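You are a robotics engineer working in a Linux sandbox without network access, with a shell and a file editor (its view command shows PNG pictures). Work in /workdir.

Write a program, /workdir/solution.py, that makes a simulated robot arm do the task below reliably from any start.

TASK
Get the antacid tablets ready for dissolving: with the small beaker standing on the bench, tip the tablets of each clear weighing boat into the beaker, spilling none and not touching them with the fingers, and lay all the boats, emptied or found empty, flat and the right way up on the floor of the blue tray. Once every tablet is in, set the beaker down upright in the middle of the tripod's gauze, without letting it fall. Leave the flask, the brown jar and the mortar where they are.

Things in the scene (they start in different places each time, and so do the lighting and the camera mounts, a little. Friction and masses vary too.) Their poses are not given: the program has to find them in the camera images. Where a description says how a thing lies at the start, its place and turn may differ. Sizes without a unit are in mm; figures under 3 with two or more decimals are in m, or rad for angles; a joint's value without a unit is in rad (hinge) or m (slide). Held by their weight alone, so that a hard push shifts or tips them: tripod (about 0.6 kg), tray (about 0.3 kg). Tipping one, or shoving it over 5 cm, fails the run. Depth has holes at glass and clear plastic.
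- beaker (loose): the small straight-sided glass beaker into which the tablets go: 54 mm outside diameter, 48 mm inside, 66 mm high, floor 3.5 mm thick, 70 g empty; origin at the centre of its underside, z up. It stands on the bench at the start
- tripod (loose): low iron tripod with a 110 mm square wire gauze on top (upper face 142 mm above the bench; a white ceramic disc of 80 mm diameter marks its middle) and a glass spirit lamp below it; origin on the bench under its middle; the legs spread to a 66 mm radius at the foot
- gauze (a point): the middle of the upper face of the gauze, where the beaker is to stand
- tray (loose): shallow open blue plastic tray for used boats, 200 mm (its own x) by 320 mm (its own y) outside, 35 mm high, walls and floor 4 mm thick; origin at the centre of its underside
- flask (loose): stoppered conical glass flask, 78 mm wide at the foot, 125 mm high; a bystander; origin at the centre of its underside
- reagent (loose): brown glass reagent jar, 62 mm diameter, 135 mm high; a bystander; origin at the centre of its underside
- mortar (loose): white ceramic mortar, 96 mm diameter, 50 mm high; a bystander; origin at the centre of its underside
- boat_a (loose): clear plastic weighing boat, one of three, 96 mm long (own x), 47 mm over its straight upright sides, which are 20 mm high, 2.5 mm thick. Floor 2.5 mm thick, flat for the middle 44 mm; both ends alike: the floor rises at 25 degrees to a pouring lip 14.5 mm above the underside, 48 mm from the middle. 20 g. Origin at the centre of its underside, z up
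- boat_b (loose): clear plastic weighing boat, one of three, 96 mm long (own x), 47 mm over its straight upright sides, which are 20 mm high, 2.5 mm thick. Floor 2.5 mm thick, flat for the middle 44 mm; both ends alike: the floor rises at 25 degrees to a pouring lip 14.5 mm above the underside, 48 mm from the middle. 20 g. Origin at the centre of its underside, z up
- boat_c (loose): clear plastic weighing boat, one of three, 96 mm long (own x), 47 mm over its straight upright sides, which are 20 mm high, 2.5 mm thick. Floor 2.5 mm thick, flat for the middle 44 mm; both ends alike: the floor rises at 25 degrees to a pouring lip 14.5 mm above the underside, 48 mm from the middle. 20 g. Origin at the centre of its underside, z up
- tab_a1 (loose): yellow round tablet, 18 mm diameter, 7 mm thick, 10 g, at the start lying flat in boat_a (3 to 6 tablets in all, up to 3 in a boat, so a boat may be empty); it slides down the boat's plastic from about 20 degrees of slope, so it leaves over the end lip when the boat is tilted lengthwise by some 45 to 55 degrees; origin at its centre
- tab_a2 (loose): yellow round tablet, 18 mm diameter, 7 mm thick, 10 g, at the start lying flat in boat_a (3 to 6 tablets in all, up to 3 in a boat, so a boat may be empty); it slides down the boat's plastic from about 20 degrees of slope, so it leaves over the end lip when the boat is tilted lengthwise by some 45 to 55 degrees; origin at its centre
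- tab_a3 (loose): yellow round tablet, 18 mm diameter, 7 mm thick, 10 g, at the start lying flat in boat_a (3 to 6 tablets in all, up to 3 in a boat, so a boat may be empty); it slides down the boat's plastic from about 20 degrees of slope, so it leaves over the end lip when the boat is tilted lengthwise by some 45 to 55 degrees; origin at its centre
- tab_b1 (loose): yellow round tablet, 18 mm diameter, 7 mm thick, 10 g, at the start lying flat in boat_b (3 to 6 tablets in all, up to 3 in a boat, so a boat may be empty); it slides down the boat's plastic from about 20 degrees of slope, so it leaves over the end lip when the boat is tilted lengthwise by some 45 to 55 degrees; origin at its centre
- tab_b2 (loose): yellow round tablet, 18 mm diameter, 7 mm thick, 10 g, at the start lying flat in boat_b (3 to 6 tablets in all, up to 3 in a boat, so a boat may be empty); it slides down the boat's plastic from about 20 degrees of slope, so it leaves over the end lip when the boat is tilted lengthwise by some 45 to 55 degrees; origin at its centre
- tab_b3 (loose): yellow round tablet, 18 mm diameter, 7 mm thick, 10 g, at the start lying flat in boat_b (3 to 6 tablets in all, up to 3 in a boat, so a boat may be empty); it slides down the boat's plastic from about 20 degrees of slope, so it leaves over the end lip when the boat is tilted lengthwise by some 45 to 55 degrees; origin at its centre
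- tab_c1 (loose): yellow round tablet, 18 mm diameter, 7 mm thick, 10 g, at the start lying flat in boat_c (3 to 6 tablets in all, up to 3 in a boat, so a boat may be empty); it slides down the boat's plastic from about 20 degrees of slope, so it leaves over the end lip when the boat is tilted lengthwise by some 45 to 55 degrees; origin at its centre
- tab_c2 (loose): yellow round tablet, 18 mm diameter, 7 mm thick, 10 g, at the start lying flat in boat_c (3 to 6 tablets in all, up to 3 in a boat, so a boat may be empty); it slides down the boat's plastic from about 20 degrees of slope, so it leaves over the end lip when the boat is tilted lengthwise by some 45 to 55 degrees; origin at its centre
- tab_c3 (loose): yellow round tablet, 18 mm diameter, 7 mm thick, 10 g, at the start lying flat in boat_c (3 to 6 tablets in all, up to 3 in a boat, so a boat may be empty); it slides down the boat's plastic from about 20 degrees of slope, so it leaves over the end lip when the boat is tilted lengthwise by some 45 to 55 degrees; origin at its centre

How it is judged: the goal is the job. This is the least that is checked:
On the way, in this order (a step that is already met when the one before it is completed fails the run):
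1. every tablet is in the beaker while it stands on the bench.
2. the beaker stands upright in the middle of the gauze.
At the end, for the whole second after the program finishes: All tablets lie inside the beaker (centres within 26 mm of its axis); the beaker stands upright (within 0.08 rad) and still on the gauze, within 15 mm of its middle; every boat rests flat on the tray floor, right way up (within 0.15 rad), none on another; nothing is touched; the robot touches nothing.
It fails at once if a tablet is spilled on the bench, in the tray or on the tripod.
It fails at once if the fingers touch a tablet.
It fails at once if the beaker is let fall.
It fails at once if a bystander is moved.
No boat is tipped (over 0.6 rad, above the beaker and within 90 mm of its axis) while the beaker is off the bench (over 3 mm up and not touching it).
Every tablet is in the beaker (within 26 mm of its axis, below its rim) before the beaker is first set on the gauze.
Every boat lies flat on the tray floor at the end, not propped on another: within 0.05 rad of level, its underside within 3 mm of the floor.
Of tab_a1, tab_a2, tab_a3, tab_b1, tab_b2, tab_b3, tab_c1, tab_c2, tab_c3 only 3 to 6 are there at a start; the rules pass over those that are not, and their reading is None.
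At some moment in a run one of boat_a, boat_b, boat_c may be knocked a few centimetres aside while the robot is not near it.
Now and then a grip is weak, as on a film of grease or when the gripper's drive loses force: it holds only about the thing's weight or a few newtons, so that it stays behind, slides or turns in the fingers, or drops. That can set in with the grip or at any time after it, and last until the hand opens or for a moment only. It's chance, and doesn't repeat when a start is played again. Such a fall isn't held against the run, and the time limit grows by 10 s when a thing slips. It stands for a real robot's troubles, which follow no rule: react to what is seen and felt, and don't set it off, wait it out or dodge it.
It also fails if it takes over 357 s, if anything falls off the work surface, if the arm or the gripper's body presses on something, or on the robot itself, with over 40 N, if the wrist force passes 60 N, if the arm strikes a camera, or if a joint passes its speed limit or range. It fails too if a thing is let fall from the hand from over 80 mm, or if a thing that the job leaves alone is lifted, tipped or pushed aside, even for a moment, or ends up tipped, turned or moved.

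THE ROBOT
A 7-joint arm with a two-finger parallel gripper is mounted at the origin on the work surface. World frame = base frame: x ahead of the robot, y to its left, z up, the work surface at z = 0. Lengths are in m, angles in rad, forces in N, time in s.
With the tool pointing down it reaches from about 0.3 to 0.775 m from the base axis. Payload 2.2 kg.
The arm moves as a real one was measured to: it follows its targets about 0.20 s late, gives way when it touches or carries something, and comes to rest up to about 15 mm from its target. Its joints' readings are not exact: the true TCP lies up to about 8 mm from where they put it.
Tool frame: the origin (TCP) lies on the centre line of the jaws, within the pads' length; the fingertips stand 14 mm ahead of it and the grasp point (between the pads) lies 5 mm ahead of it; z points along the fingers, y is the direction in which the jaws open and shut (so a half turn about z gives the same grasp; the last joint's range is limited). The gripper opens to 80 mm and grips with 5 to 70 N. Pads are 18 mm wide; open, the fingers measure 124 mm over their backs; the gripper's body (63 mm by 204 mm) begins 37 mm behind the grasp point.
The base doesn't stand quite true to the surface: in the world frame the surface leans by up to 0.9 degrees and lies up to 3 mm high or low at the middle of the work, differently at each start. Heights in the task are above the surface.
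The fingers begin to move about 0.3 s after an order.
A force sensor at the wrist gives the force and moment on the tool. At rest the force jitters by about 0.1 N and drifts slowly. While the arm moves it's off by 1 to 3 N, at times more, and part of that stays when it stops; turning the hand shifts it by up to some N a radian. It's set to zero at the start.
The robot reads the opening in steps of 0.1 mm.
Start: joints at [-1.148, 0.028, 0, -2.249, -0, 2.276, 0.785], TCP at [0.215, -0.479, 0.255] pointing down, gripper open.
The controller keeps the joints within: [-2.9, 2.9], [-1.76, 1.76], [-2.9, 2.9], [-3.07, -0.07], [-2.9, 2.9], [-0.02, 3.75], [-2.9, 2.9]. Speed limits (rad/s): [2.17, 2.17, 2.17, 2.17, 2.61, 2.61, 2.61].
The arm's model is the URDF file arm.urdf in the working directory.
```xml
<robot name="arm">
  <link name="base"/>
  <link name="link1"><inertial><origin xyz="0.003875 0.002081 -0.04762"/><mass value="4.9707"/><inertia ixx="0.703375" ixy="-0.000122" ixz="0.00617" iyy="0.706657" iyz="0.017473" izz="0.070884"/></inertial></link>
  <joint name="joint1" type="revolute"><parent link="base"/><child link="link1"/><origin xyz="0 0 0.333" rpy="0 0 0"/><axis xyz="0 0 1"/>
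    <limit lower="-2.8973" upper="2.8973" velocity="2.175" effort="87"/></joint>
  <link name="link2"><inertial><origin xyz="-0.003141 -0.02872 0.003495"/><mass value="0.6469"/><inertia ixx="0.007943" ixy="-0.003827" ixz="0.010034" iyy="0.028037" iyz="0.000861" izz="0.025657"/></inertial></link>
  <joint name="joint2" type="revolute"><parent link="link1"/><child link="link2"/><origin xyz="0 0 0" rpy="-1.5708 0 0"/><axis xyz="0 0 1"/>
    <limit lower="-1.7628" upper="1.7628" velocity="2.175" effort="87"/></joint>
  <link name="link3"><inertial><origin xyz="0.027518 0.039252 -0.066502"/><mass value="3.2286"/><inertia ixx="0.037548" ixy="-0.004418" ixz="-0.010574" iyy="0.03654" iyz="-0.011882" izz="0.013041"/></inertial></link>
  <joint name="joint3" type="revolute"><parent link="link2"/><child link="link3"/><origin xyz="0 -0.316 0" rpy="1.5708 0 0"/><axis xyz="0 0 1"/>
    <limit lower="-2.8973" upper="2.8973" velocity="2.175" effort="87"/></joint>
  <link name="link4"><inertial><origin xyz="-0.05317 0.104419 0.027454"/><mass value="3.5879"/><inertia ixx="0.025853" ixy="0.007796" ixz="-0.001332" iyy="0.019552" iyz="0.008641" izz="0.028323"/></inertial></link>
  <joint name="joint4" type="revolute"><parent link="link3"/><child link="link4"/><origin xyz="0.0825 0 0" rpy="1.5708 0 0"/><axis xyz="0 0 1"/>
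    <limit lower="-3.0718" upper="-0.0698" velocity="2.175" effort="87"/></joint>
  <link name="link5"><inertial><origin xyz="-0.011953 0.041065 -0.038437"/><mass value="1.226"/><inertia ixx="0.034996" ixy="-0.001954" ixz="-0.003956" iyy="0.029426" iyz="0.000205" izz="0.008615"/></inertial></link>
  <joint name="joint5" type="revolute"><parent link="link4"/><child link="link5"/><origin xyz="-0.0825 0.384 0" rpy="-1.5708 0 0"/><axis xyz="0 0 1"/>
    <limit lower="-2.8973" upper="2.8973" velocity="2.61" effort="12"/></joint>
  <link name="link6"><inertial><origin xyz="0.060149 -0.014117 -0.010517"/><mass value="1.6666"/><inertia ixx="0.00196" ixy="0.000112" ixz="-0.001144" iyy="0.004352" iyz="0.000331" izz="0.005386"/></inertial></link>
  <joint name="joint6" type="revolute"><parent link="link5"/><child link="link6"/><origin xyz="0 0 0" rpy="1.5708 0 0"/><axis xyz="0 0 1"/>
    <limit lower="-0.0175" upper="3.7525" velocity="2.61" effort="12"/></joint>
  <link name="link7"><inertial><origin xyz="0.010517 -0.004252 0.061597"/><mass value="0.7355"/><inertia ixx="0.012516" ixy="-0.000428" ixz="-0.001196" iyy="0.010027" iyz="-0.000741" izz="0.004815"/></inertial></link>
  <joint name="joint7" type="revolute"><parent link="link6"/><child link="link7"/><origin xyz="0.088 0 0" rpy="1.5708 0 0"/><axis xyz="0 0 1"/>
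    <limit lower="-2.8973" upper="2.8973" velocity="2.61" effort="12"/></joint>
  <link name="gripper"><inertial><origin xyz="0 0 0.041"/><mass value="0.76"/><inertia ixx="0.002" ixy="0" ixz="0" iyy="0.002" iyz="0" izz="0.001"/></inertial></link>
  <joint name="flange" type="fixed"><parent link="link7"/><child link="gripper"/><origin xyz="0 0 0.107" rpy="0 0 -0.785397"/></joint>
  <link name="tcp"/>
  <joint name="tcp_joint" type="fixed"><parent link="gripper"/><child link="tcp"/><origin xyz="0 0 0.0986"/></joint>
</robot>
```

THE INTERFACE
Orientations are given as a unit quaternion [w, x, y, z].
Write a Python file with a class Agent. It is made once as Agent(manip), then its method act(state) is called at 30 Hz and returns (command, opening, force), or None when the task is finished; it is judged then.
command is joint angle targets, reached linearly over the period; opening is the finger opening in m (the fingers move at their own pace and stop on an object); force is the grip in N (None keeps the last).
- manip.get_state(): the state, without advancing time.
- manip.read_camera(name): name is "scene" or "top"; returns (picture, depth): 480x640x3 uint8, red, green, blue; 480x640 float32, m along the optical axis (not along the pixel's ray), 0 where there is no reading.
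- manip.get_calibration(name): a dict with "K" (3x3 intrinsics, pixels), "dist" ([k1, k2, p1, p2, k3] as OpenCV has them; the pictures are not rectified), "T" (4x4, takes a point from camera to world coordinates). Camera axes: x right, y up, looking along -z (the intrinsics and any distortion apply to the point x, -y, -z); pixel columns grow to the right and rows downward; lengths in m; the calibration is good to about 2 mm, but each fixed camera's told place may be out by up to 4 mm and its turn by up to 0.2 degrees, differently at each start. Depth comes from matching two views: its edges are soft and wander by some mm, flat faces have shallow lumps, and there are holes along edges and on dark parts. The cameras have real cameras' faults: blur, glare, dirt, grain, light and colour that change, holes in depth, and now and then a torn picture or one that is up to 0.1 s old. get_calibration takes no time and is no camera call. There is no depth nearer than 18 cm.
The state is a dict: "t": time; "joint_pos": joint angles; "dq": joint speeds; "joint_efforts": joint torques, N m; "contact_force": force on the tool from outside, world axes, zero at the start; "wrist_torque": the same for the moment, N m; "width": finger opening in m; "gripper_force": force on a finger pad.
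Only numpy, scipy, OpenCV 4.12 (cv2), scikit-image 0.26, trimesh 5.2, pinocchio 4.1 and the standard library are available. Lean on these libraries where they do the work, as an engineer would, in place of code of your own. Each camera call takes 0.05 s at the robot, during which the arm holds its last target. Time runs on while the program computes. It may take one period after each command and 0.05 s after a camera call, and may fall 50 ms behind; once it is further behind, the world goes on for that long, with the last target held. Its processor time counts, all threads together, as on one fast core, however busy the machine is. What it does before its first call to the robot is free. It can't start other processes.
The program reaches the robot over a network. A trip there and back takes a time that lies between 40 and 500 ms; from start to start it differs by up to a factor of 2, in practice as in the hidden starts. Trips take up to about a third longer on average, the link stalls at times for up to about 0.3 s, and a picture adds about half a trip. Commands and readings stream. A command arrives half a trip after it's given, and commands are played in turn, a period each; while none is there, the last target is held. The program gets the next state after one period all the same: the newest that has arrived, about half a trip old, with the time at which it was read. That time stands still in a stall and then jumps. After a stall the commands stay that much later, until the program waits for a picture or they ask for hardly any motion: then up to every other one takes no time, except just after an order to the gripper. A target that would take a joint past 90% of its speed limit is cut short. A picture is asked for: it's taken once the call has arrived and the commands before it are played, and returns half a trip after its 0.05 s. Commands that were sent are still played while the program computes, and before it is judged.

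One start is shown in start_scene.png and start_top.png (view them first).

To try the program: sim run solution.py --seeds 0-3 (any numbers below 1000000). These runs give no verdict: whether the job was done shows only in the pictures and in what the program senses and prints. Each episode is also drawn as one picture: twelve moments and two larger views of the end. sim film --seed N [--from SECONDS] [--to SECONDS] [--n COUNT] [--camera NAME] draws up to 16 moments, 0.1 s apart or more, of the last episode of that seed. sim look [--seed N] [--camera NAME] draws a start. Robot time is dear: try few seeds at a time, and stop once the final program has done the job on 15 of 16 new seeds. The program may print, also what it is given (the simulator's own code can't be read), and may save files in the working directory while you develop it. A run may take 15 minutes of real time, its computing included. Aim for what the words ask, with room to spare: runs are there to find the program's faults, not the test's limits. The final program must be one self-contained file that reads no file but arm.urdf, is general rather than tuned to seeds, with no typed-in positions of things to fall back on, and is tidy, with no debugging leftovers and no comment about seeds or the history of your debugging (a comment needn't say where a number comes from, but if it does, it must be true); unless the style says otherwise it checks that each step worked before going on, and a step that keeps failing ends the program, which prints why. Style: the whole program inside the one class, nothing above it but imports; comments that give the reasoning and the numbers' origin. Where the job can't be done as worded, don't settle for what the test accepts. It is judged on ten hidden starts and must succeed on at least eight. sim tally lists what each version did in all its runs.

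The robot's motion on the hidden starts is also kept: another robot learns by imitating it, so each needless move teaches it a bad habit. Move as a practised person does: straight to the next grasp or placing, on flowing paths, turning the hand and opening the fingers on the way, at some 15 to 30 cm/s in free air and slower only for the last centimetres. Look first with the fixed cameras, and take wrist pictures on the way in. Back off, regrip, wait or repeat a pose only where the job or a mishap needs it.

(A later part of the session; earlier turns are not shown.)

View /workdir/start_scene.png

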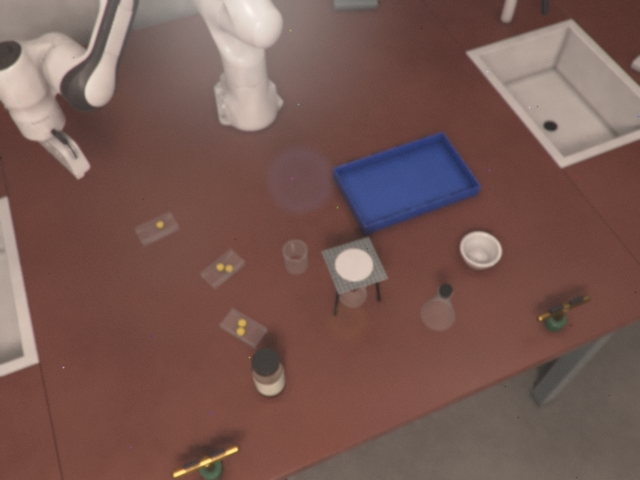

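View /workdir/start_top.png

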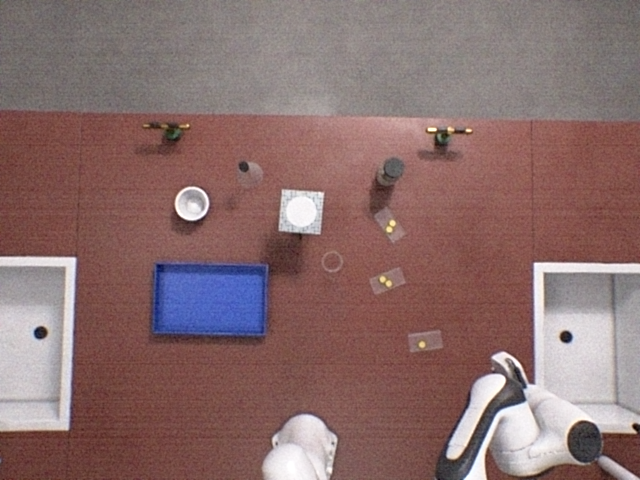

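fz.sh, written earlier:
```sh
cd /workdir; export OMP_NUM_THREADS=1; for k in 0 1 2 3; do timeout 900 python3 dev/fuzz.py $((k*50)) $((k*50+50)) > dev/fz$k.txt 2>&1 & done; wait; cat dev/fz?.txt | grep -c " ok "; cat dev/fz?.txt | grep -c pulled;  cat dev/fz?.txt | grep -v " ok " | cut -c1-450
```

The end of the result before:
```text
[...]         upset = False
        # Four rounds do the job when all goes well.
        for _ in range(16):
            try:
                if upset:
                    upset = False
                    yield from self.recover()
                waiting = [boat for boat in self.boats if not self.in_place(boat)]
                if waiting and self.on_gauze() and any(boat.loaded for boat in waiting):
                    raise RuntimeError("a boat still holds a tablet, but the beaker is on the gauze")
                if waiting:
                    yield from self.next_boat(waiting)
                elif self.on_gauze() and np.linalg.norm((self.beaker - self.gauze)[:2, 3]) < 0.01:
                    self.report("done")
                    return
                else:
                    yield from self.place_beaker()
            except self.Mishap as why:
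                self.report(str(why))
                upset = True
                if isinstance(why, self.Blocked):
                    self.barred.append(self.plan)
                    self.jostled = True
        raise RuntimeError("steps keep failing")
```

```bash
cd /workdir && md5sum solution.py; sim run solution.py --seeds 111-114 | tee -a dev/final.txt | grep -v drawn; python3 dev/ends.py 111 112 113 114
```

View /workdir/pics/a.png

```text
6669b15c0e8d97a4128c541a98dd7fa6  solution.py
seed 111: ran (66.05 s, 1.27 s of it while the program computed)
  peaks (forces smoothed over 0.04 s; joint_speed as a share of its limit): {'wrist_N': 12.91, 'joint_speed': 0.51}
  printed:
      0.0 s  3 of the 3 boats hold tablets
     18.8 s  laid a boat in the tray
     23.3 s  a boat has been knocked aside
     37.6 s  laid a boat in the tray
     53.8 s  laid a boat in the tray
     64.6 s  set the beaker on the gauze
     64.6 s  done
seed 112: ran (62.03 s, 0.79 s of it while the program computed)
  peaks (forces smoothed over 0.04 s; joint_speed as a share of its limit): {'wrist_N': 9.06, 'joint_speed': 0.51}
  printed:
      0.0 s  2 of the 3 boats hold tablets
     17.8 s  laid a boat in the tray
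     27.7 s  laid a boat in the tray
     43.4 s  laid a boat in the tray
     53.2 s  a boat has been knocked aside
     53.2 s  set the beaker on the gauze
     60.5 s  laid a boat in the tray
     60.5 s  done
seed 113: ran (63.02 s, 1.02 s of it while the program computed)
  peaks (forces smoothed over 0.04 s; joint_speed as a share of its limit): {'wrist_N': 10.95, 'joint_speed': 0.51}
  printed:
      0.0 s  2 of the 3 boats hold tablets
     12.0 s  laid a boat in the tray
     27.2 s  laid a boat in the tray
     34.5 s  pulled a boat clear
     51.8 s  laid a boat in the tray
     61.6 s  set the beaker on the gauze
     61.6 s  done
seed 114: ran (70.59 s, 1.77 s of it while the program computed)
  peaks (forces smoothed over 0.04 s; joint_speed as a share of its limit): {'wrist_N': 11.41, 'joint_speed': 0.51}
  printed:
      0.0 s  3 of the 3 boats hold tablets
     17.9 s  laid a boat in the tray
     34.6 s  laid a boat in the tray
     40.6 s  pulled a boat clear
     57.7 s  laid a boat in the tray
     69.2 s  set the beaker on the gauze
     69.2 s  done
4 run
```

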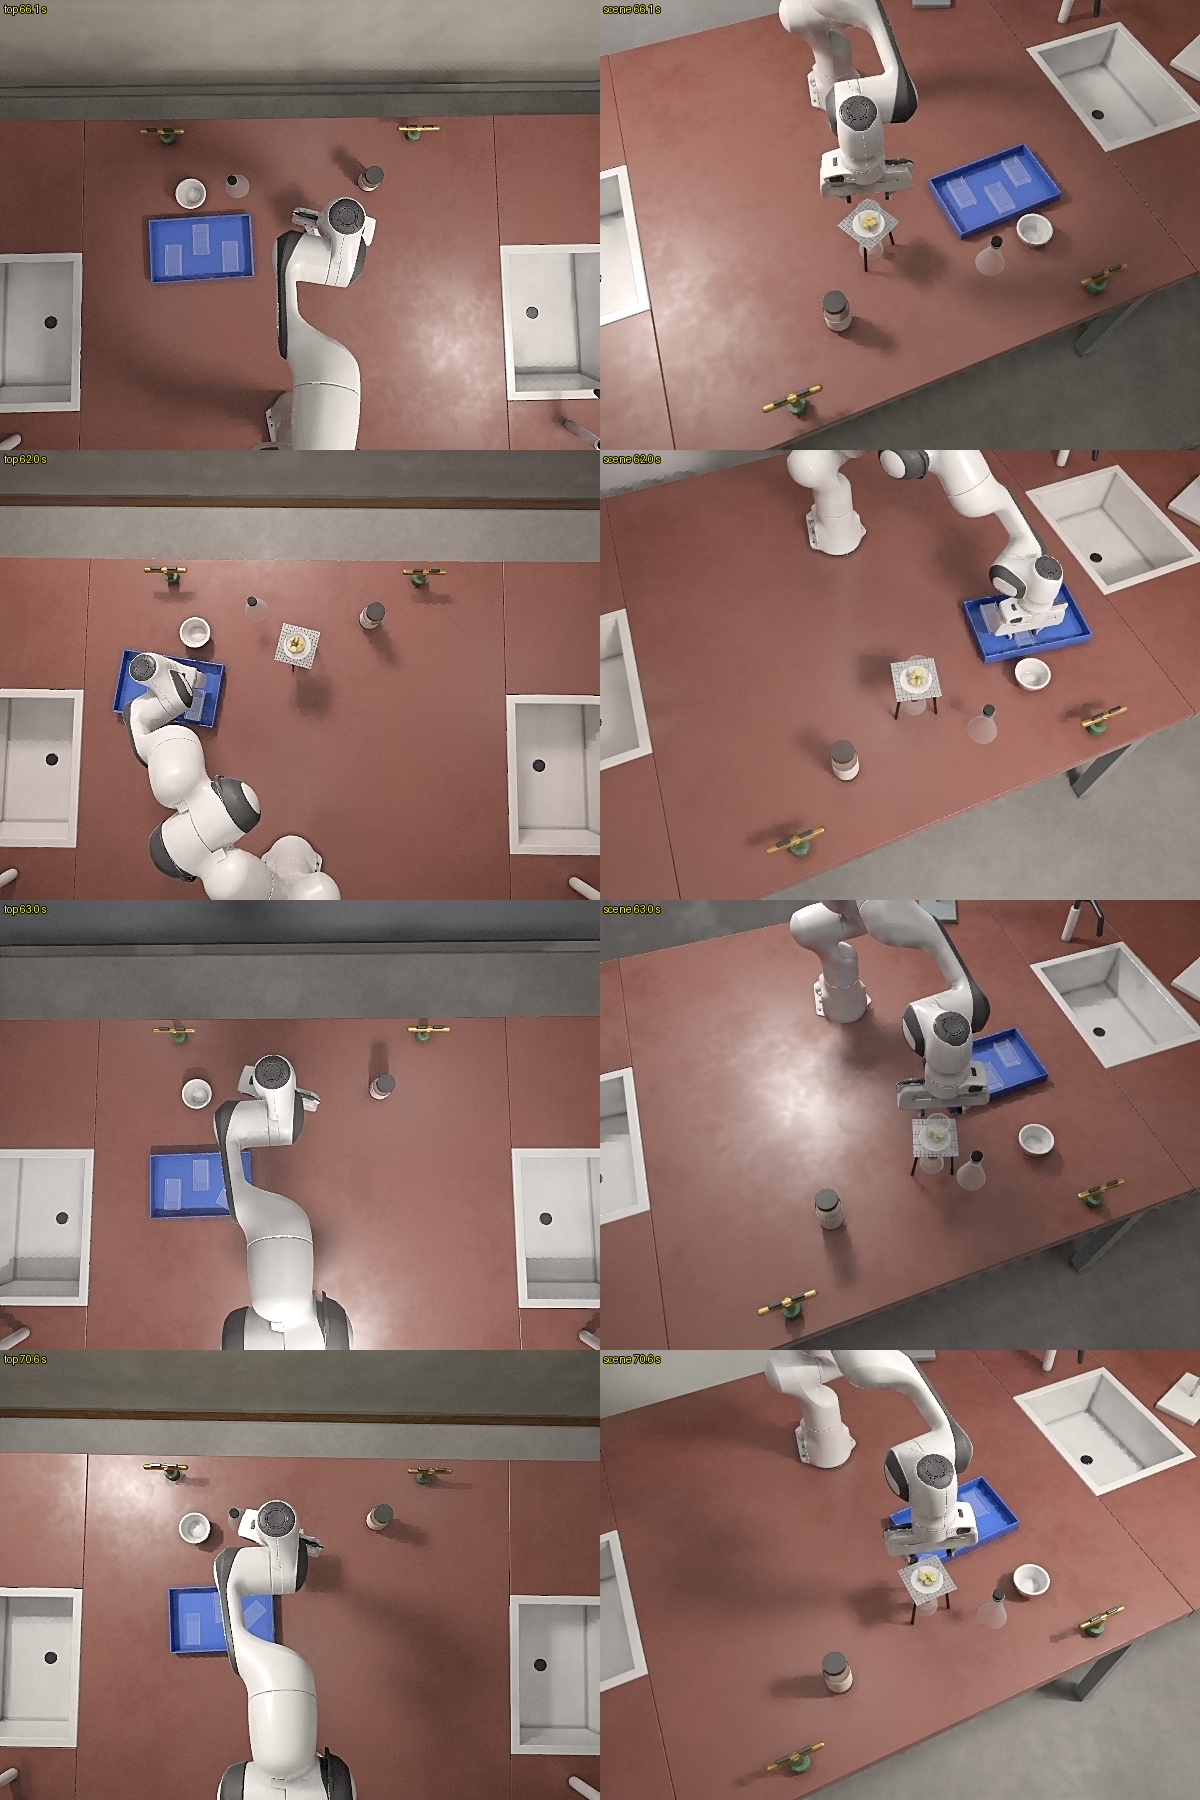

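```bash
cd /workdir && sim film --seed 112 --from 46 --to 54.5 --n 4 --camera top; python3 - <<'E'
import cv2,glob,os,numpy as np
a=cv2.imread('pics/a.png');p=cv2.imread(max(glob.glob('pics/part_*_112.png'),key=os.path.getmtime));print(p.shape)
cv2.imwrite('pics/b.png',cv2.resize(a[1090:1200,880:1000],None,fx=5,fy=5,interpolation=cv2.INTER_CUBIC))
cv2.imwrite('pics/c.png',p)
E
```

View /workdir/pics/b.png

View /workdir/pics/c.png

```text
picture: /workdir/pics/part_7_112.png
(900, 1200, 3)
```

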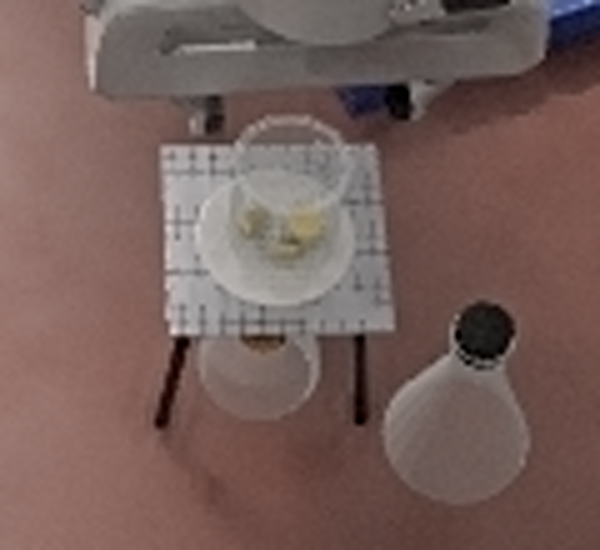

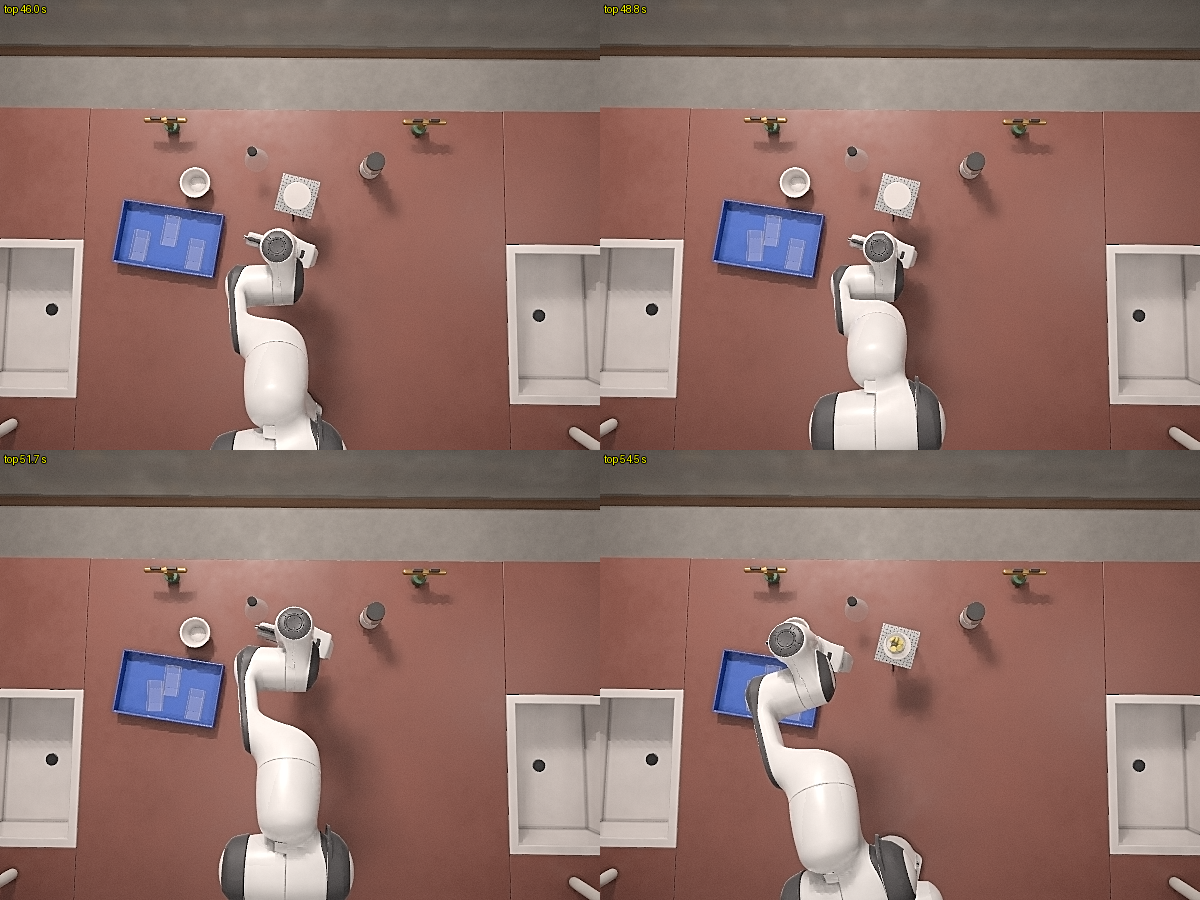

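```bash
cd /workdir && export OMP_NUM_THREADS=1; python3 - <<'E'
import sys;sys.path.insert(0,'dev');from ed import *
fn='dev/noted.py'
method('in_place','''
    def in_place(self, boat):
        """Empty, on the tray's floor short of its walls, and overlapping no other boat. Outlines
        that touch run together, so a boat knocked against something may seem some mm into it."""
        rim = self.carry_points(np.linalg.inv(self.tray) @ boat.T, self.boat_rim)
        inside = (np.abs(rim[:, :2]) < [0.102, 0.162]).all()
        return inside and self.gap_to_boats(boat.T, boat) > -0.009 and not boat.loaded
''',fn)
edit('''        x = self.moved(grasp.x, shift)
        yield from self.move([(self.gentle(x, entry), 0.15)''','''        if self.on_gauze():  # but off its middle: the hand must not make the same error again
            self.correct_offset((self.beaker - self.gauze)[:3, 3])
        x = self.moved(grasp.x, shift)
        yield from self.move([(self.gentle(x, entry), 0.15)''',
'''        yield from self.carry(self.beaker, 1, None, deliver)
        yield from self.await_release()
        self.opening = self.OPEN
        yield from self.move(self.departure(self.obstacles(beaker=False)))
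''','''        yield from self.carry(self.beaker, 1, None, deliver)
        self.report("set the beaker on the gauze")

    def check_result(self):
        """Draw the hand clear of the last thing, and see whether everything is where it belongs."""
        yield from self.await_release()
        yield from self.move(self.departure(self.obstacles(beaker=False)), self.open_when_clear)
''','''        # Should the beaker need setting down again, the hand must not make the same error.
        self.correct_offset((self.beaker - self.gauze)[:3, 3])
        self.report("set the beaker on the gauze")
''','''        return self.centred() and all(map(self.in_place, self.boats))
''','''    def measure_hold(self, held):''','''    def centred(self):
        """Within 10 mm of the gauze's middle, which leaves 5 mm for the error of seeing it."""
        return self.on_gauze() and np.linalg.norm((self.beaker - self.gauze)[:2, 3]) < 0.01

    def measure_hold(self, held):''',
'''                elif self.on_gauze() and np.linalg.norm((self.beaker - self.gauze)[:2, 3]) < 0.01:
                    self.report("done")
                    return
                else:
                    yield from self.place_beaker()
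''','''                elif not self.centred():
                    yield from self.place_beaker()
                elif (yield from self.check_result()):
                    self.report("done")
                    return
''',"# Four rounds do the job when all goes well.\n        for _ in range(16):","# Five rounds do the job when all goes well.\n        for _ in range(18):",
"if waiting and self.on_gauze() and any(","if self.on_gauze() and any(",fn=fn)
E
bash dev/fz.sh | grep -v "stays weak" | cut -c1-200| head; python3 dev/off.py | grep -c "\] done"; python3 dev/strip.py; awk 'length>110' solution.py; md5sum solution.py;  sim run solution.py --seeds 112 | tee -a dev/final.txt | grep -v drawn;  sim run solution.py --seeds 115-117 | tee -a dev/final.txt | grep -v drawn; python3 dev/ends.py 112 115 116 117
```

View /workdir/pics/a.png

```text
195
29
187 BAD 87s spot 21 gap 43 cpu 0.5 room 22 39 98 q5 1.4 q3 0.2 [b1 l12 k0 s1 r40 see0.7 pour-57] [b1 l12 k0 s1 r14 see0.9 pour42] [b1 l12 k0 s-1 r40 see0.7 pour122] the grip has gone weak: taking hold
42
f8a81f47f50003847f47522befb05c1f  solution.py
seed 112: ran (64.69 s, 1.23 s of it while the program computed)
  peaks (forces smoothed over 0.04 s; joint_speed as a share of its limit): {'wrist_N': 9.45, 'joint_speed': 0.51}
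  printed:
      0.0 s  2 of the 3 boats hold tablets
     11.2 s  the grip has gone weak: taking hold again
     24.1 s  laid a boat in the tray
     33.9 s  laid a boat in the tray
     49.5 s  laid a boat in the tray
     52.5 s  a boat has been knocked aside
     54.8 s  the grip has gone weak: taking hold again
     61.6 s  set the beaker on the gauze
     63.3 s  done
1 run
seed 115: ran (58.08 s, 1.26 s of it while the program computed)
  peaks (forces smoothed over 0.04 s; joint_speed as a share of its limit): {'wrist_N': 14.36, 'joint_speed': 0.52}
  printed:
      0.0 s  3 of the 3 boats hold tablets
     17.9 s  laid a boat in the tray
     32.7 s  laid a boat in the tray
     46.5 s  laid a boat in the tray
     54.6 s  set the beaker on the gauze
     56.6 s  done
seed 116: ran (80.28 s, 1.87 s of it while the program computed)
  peaks (forces smoothed over 0.04 s; joint_speed as a share of its limit): {'wrist_N': 14.41, 'joint_speed': 0.51}
  printed:
      0.0 s  3 of the 3 boats hold tablets
     16.8 s  laid a boat in the tray
     32.1 s  laid a boat in the tray
     46.7 s  the load came down on something
     54.8 s  a boat has been knocked aside
     68.4 s  laid a boat in the tray
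     77.2 s  set the beaker on the gauze
     78.9 s  done
seed 117: ran (106.12 s, 4.82 s of it while the program computed)
  peaks (forces smoothed over 0.04 s; joint_speed as a share of its limit): {'wrist_N': 13.15, 'joint_speed': 0.51}
  printed:
      0.0 s  3 of the 3 boats hold tablets
     17.9 s  laid a boat in the tray
     35.0 s  laid a boat in the tray
     46.0 s  a boat has been knocked aside
     52.3 s  laid a boat in the tray
     61.2 s  set the beaker on the gauze
     62.8 s  something is not where it was put
     66.1 s  something is not where it was put
     69.2 s  something is not where it was put
     72.5 s  something is not where it was put
     75.7 s  something is not where it was put
     78.9 s  something is not where it was put
     82.1 s  something is not where it was put
     85.4 s  something is not where it was put
     88.5 s  something is not where it was put
     91.7 s  something is not where it was put
     95.0 s  something is not where it was put
     98.3 s  something is not where it was put
    101.6 s  something is not where it was put
    104.8 s  something is not where it was put
    Giving up: steps keep failing
3 run
```

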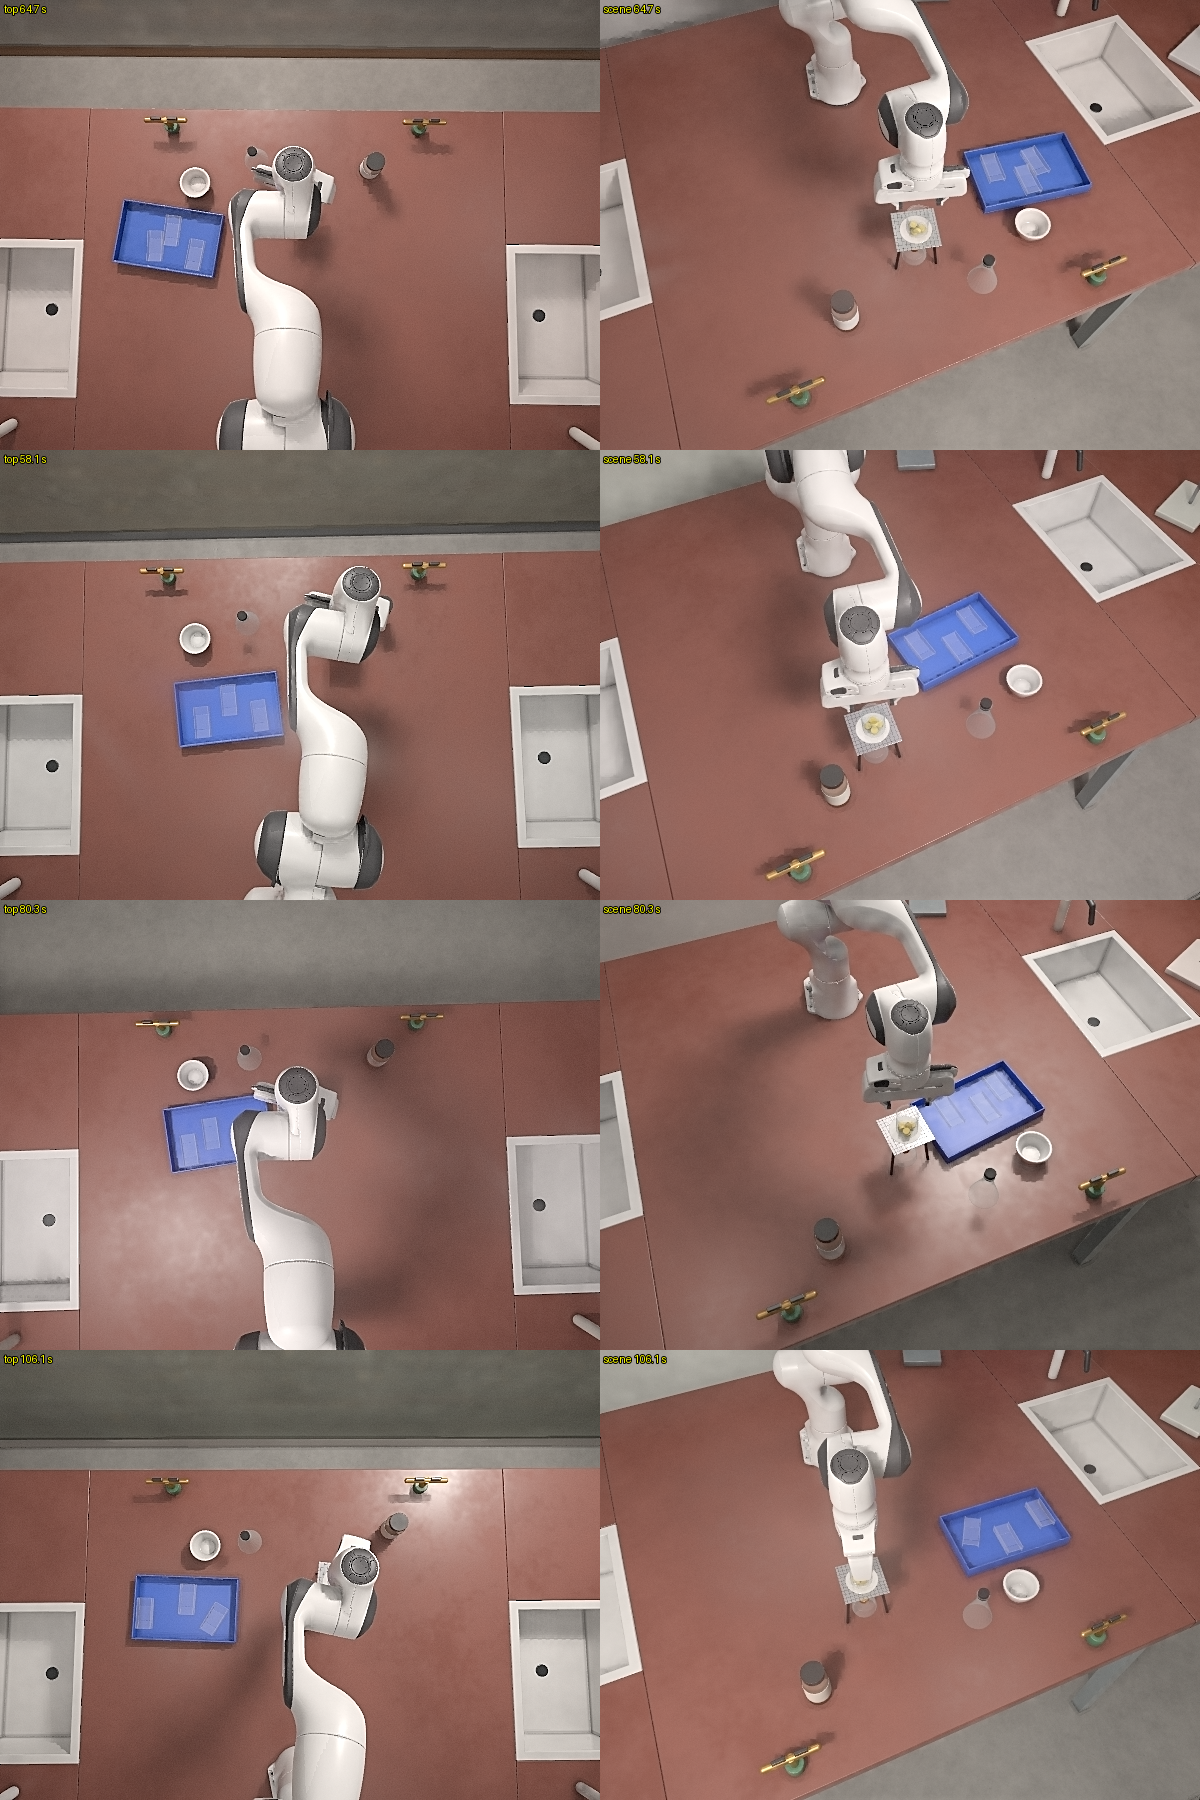

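```bash
cd /workdir && export OMP_NUM_THREADS=1; python3 - <<'E'
import sys;sys.path.insert(0,'dev');from ed import *
fn='dev/noted.py'
edit('''    def hover_for(self, x, q, boat, obstacles):
        """Where to take the last look on the way in: on the way itself if the boat shows from
        there, else drawn back out of a camera's line of sight."""
        rim = self.carry_points(boat.T, self.boat_rim[::2])
        entry = self.way_out(x, np.vstack([obstacles, np.c_[rim, 0 * rim[:, 0] - 0.005]]), self.OPEN)
''','''    def hover_for(self, x, q, boat, obstacles):
        """The way in to a grasp x on a boat, and where on it to take the last look."""
        rim = self.carry_points(boat.T, self.boat_rim[::2])
        entry = self.way_out(x, np.vstack([obstacles, np.c_[rim, 0 * rim[:, 0] - 0.005]]), self.OPEN)
        return self.viewpoint(x, q, entry, rim, obstacles)

    def viewpoint(self, x, q, entry, points, obstacles):
        """Where the hand should be for a look at some points: at the entry to x if they show from
        there, else drawn back out of a camera's line of sight."""
''',"shares = self.sight(rim, hover, qs[-1])","shares = self.sight(points, hover, qs[-1])",
'''        yield from self.move(self.departure(self.obstacles(beaker=False)), self.open_when_clear)
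''','''        obstacles = self.obstacles(beaker=False)
        legs = self.departure(obstacles)
        wall = self.cone(self.beaker[:3, 3], 0.027, 0.027, self.RIM_Z)
        view = self.viewpoint(self.x, self.q, legs[-1][0], wall, obstacles)
        yield from self.move(legs + self.fast([view.x] if view else []), self.open_when_clear)
''')if 0 else None
E
python3 - <<'E'
import sys;sys.path.insert(0,'dev');from ed import *
fn='dev/noted.py'
edit('''    def hover_for(self, x, q, boat, obstacles):
        """Where to take the last look on the way in: on the way itself if the boat shows from
        there, else drawn back out of a camera's line of sight."""
        rim = self.carry_points(boat.T, self.boat_rim[::2])
        entry = self.way_out(x, np.vstack([obstacles, np.c_[rim, 0 * rim[:, 0] - 0.005]]), self.OPEN)
''','''    def hover_for(self, x, q, boat, obstacles):
        """The way in to a grasp x on a boat, and where on it to take the last look."""
        rim = self.carry_points(boat.T, self.boat_rim[::2])
        entry = self.way_out(x, np.vstack([obstacles, np.c_[rim, 0 * rim[:, 0] - 0.005]]), self.OPEN)
        return self.viewpoint(x, q, entry, rim, obstacles)

    def viewpoint(self, x, q, entry, points, obstacles):
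        """Where the hand should be for a look at some points: at the entry to x if they show from
        there, else drawn back out of a camera's line of sight."""
''',"shares = self.sight(rim, hover, qs[-1])","shares = self.sight(points, hover, qs[-1])",
'''        yield from self.move(self.departure(self.obstacles(beaker=False)), self.open_when_clear)
''','''        obstacles = self.obstacles(beaker=False)
        legs = self.departure(obstacles)
        wall = self.cone(self.beaker[:3, 3], 0.027, 0.027, self.RIM_Z)
        view = self.viewpoint(self.x, self.q, legs[-1][0], wall, obstacles)
        self.note("view", view.seen, view.x - view.entry)
        yield from self.move(legs + self.fast([view.x] if view else []), self.open_when_clear)
''',fn=fn)
method('refind_beaker','''
    def refind_beaker(self, views):
        """Look for the beaker on the gauze and all over the bench, and confirm the better find."""
        on_gauze = self.fit_standing(views, self.beaker_parts, self.gauze, turns=False)
        T, quality = max(on_gauze, self.find_beaker(views, [b.T for b in self.boats]), key=lambda fit: fit[1])
        if quality > 0.55:
            self.beaker, self.pours = T, {}
        return quality > 0.55 and self.check_beaker(views, needed=True)
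''',fn)
edit("    def note(s,k,*a):\n","    def note(s,k,*a):\n        if k=='view': s.out.append('[view %.1f %s]'%(a[0],a[1][:3]))\n",fn='dev/off.py')
E
python3 dev/off.py | grep -o "\[beaker.*"; sim film --seed 116 --from 38 --to 49 --n 12
```

```text
[beaker 2.9 0.0 r0] [view 0.9 [0. 0. 0.]] done
[beaker 1.8 0.0 r0] [view 0.7 [0. 0. 0.]] done
[beaker 2.9 0.2 r0] [view 1.0 [0. 0. 0.]] done
[beaker -0.3 0.0 r0] [view 0.8 [0. 0. 0.]] done
[beaker -0.3 0.0 r0] [view 0.8 [0. 0. 0.]] done
[beaker 2.9 0.0 r0] [view 0.8 [0. 0. 0.]] done
[beaker -0.3 0.0 r0] [view 0.8 [0. 0. 0.]] done
[beaker -0.3 0.0 r0] [view 0.8 [0. 0. 0.]] done
[beaker -0.3 0.0 r0] [view 0.8 [0. 0. 0.]] done
[beaker -0.0 0.0 r0] [view 0.9 [0. 0. 0.]] done
[beaker -0.3 0.0 r0] [view 0.8 [0. 0. 0.]] done
[beaker 0.8 0.0 r0] [view 0.6 [-0.02  0.02  0.02]] done
[beaker 2.4 0.4 r0] [view 1.0 [0. 0. 0.]] done
[beaker -0.3 0.0 r0] [view 0.9 [0. 0. 0.]] done
[beaker -0.3 0.0 r0] [view 0.9 [0. 0. 0.]] done
[beaker -0.3 0.0 r0] [view 0.8 [0. 0. 0.]] done
[beaker 0.0 0.0 r0] [view 0.7 [0. 0. 0.]] done
[beaker -0.3 0.0 r0] [view 0.8 [0. 0. 0.]] done
[beaker 2.1 0.4 r0] [view 1.0 [0. 0. 0.]] done
[beaker -0.3 0.0 r0] [view 0.8 [0. 0. 0.]] done
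[beaker -0.3 0.0 r0] [view 0.8 [0. 0. 0.]] done
[beaker -0.3 0.0 r0] [view 0.8 [0. 0. 0.]] done
[beaker -0.3 0.0 r0] [view 0.9 [0. 0. 0.]] done
[beaker -0.0 -0.4 r0] [view 1.0 [0. 0. 0.]] done
[beaker -0.3 0.0 r0] [view 0.9 [0. 0. 0.]] done
[beaker -0.3 0.0 r0] [view 0.8 [0. 0. 0.]] done
[beaker -0.3 0.0 r0] [view 0.9 [0. 0. 0.]] done
[beaker 2.6 0.4 r0] [view 1.0 [0. 0. 0.]] done
[beaker -0.5 0.0 r0] [view 0.9 [0. 0. 0.]] done
[beaker 2.6 0.0 r0] [view 0.8 [0. 0. 0.]] done
[beaker -0.3 0.0 r0] [view 0.8 [0. 0. 0.]] done
[beaker 1.0 0.0 r0] [view 0.7 [-0.03  0.    0.02]] done
[beaker 2.9 0.0 r0] [view 0.9 [0. 0. 0.]] done
[beaker -0.3 0.0 r0] [view 0.9 [0. 0. 0.]] done
[beaker -0.3 0.0 r0] [view 0.8 [0. 0. 0.]] done
[beaker -0.3 -0.2 r0] [view 1.0 [0. 0. 0.]] done
[beaker -0.3 0.0 r0] [view 0.8 [0. 0. 0.]] done
[beaker -0.3 0.0 r0] [view 0.9 [0. 0. 0.]] done
[beaker -0.3 -0.2 r0] [view 1.0 [0. 0. 0.]] done
[beaker -0.3 0.0 r0] [view 0.9 [0. 0. 0.]] done
[beaker -0.3 0.0 r0] [view 0.9 [0. 0. 0.]] done
[beaker -0.5 0.0 r0] [view 0.8 [0. 0. 0.]] done
picture: /workdir/pics/part_8_116.png
```

View /workdir/pics/part_8_116.png

```bash
cd /workdir && sim film --seed 116 --from 33 --to 57 --n 4 --camera top
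```

View /workdir/pics/part_9_116.png

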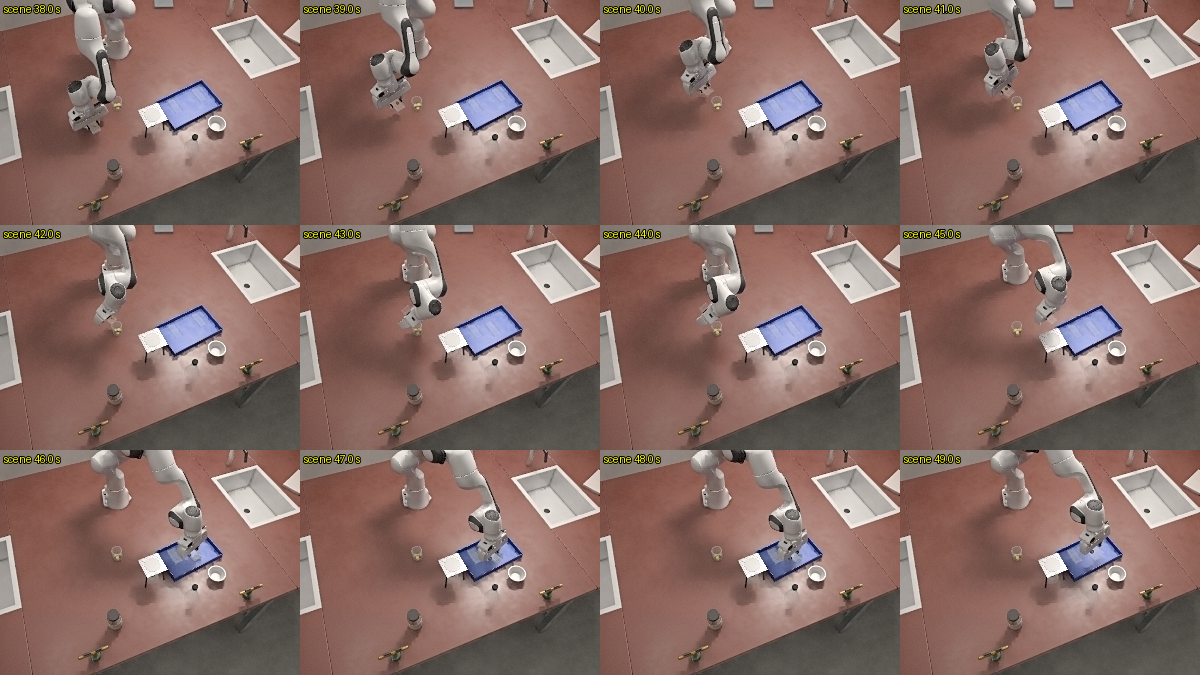

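```text
picture: /workdir/pics/part_9_116.png
```

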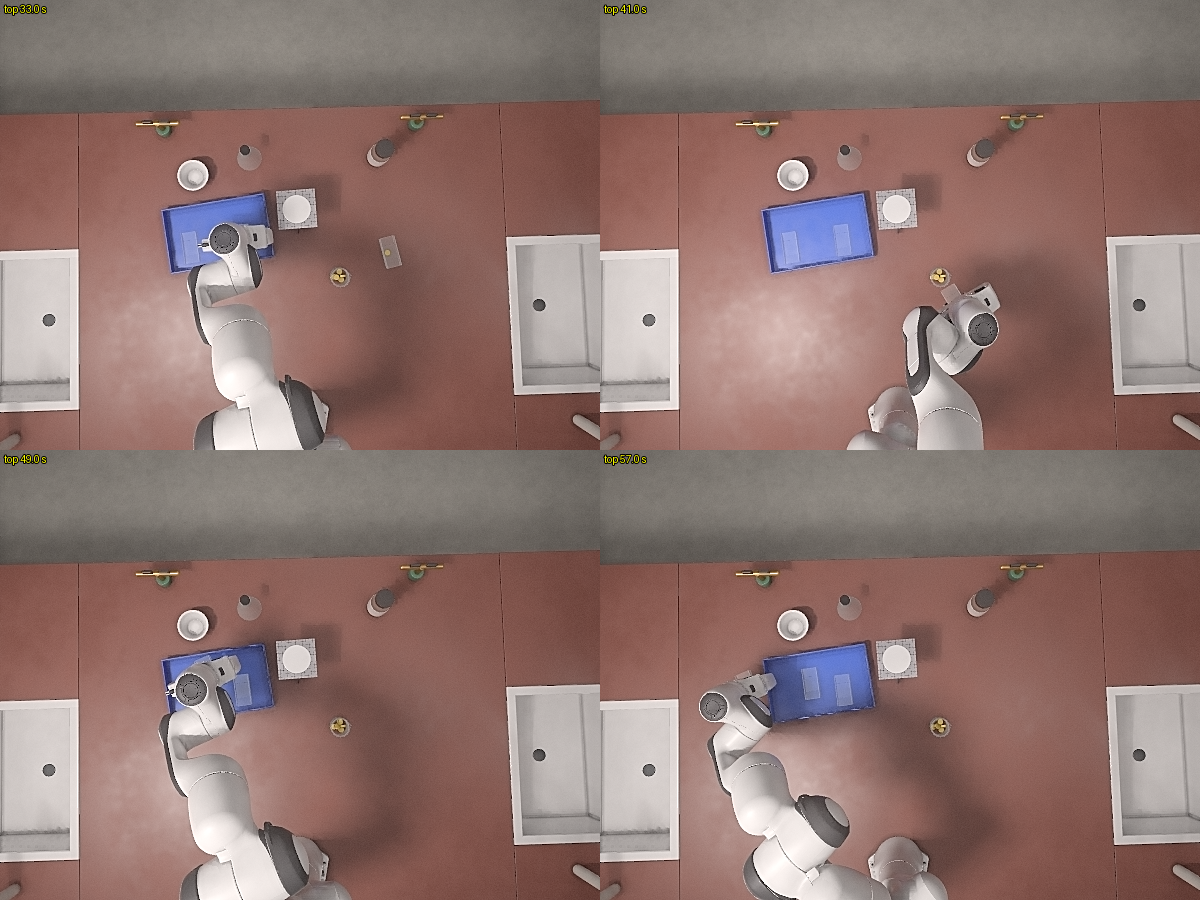

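```bash
cd /workdir && python3 dev/strip.py; awk 'length>110' solution.py; grep -c note solution.py; md5sum solution.py; sim run solution.py --seeds 117-121 | tee -a dev/final.txt | grep -v "drawn"; python3 dev/ends.py 117 118 119 120 121
```

View /workdir/pics/a.png

```text
0
a5f87f05fffdc1a92f98147d45472970  solution.py
seed 117: ran (64.26 s, 1.2 s of it while the program computed)
  peaks (forces smoothed over 0.04 s; joint_speed as a share of its limit): {'wrist_N': 13.16, 'joint_speed': 0.51}
  printed:
      0.0 s  3 of the 3 boats hold tablets
     17.5 s  laid a boat in the tray
     34.5 s  laid a boat in the tray
     45.6 s  a boat has been knocked aside
     52.2 s  laid a boat in the tray
     61.1 s  set the beaker on the gauze
     62.9 s  done
seed 118: ran (68.23 s, 1.25 s of it while the program computed)
  peaks (forces smoothed over 0.04 s; joint_speed as a share of its limit): {'wrist_N': 11.18, 'joint_speed': 0.51}
  printed:
      0.0 s  2 of the 3 boats hold tablets
      8.2 s  the grip has gone weak: taking hold again
     11.7 s  the grip has gone weak: taking hold again
     24.9 s  laid a boat in the tray
     29.7 s  a boat has been knocked aside
     42.6 s  laid a boat in the tray
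     54.5 s  laid a boat in the tray
     64.9 s  set the beaker on the gauze
     66.8 s  done
seed 119: ran (64.28 s, 1.44 s of it while the program computed)
  peaks (forces smoothed over 0.04 s; joint_speed as a share of its limit): {'wrist_N': 15.7, 'joint_speed': 0.52}
  printed:
      0.0 s  3 of the 3 boats hold tablets
     18.0 s  laid a boat in the tray
     32.9 s  laid a boat in the tray
     38.9 s  the grip has gone weak: taking hold again
     52.2 s  laid a boat in the tray
     60.9 s  set the beaker on the gauze
     62.9 s  done
seed 120: ran (62.53 s, 1.57 s of it while the program computed)
  peaks (forces smoothed over 0.04 s; joint_speed as a share of its limit): {'wrist_N': 11.33, 'joint_speed': 0.52}
  printed:
      0.0 s  2 of the 3 boats hold tablets
     18.5 s  laid a boat in the tray
     33.4 s  laid a boat in the tray
     43.5 s  laid a boat in the tray
     51.8 s  set the beaker on the gauze
     53.9 s  something is not where it was put
     61.1 s  done
seed 121: ran (86.28 s, 2.06 s of it while the program computed)
  peaks (forces smoothed over 0.04 s; joint_speed as a share of its limit): {'wrist_N': 15.34, 'joint_speed': 0.5}
  printed:
      0.0 s  3 of the 3 boats hold tablets
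     12.3 s  the grip has gone weak: taking hold again
     25.9 s  laid a boat in the tray
     41.6 s  laid a boat in the tray
     56.5 s  the load came down on something
     65.3 s  a boat has been knocked aside
     67.9 s  the grip has gone weak: taking hold again
     74.4 s  laid a boat in the tray
     82.7 s  set the beaker on the gauze
     84.8 s  done
5 run
```

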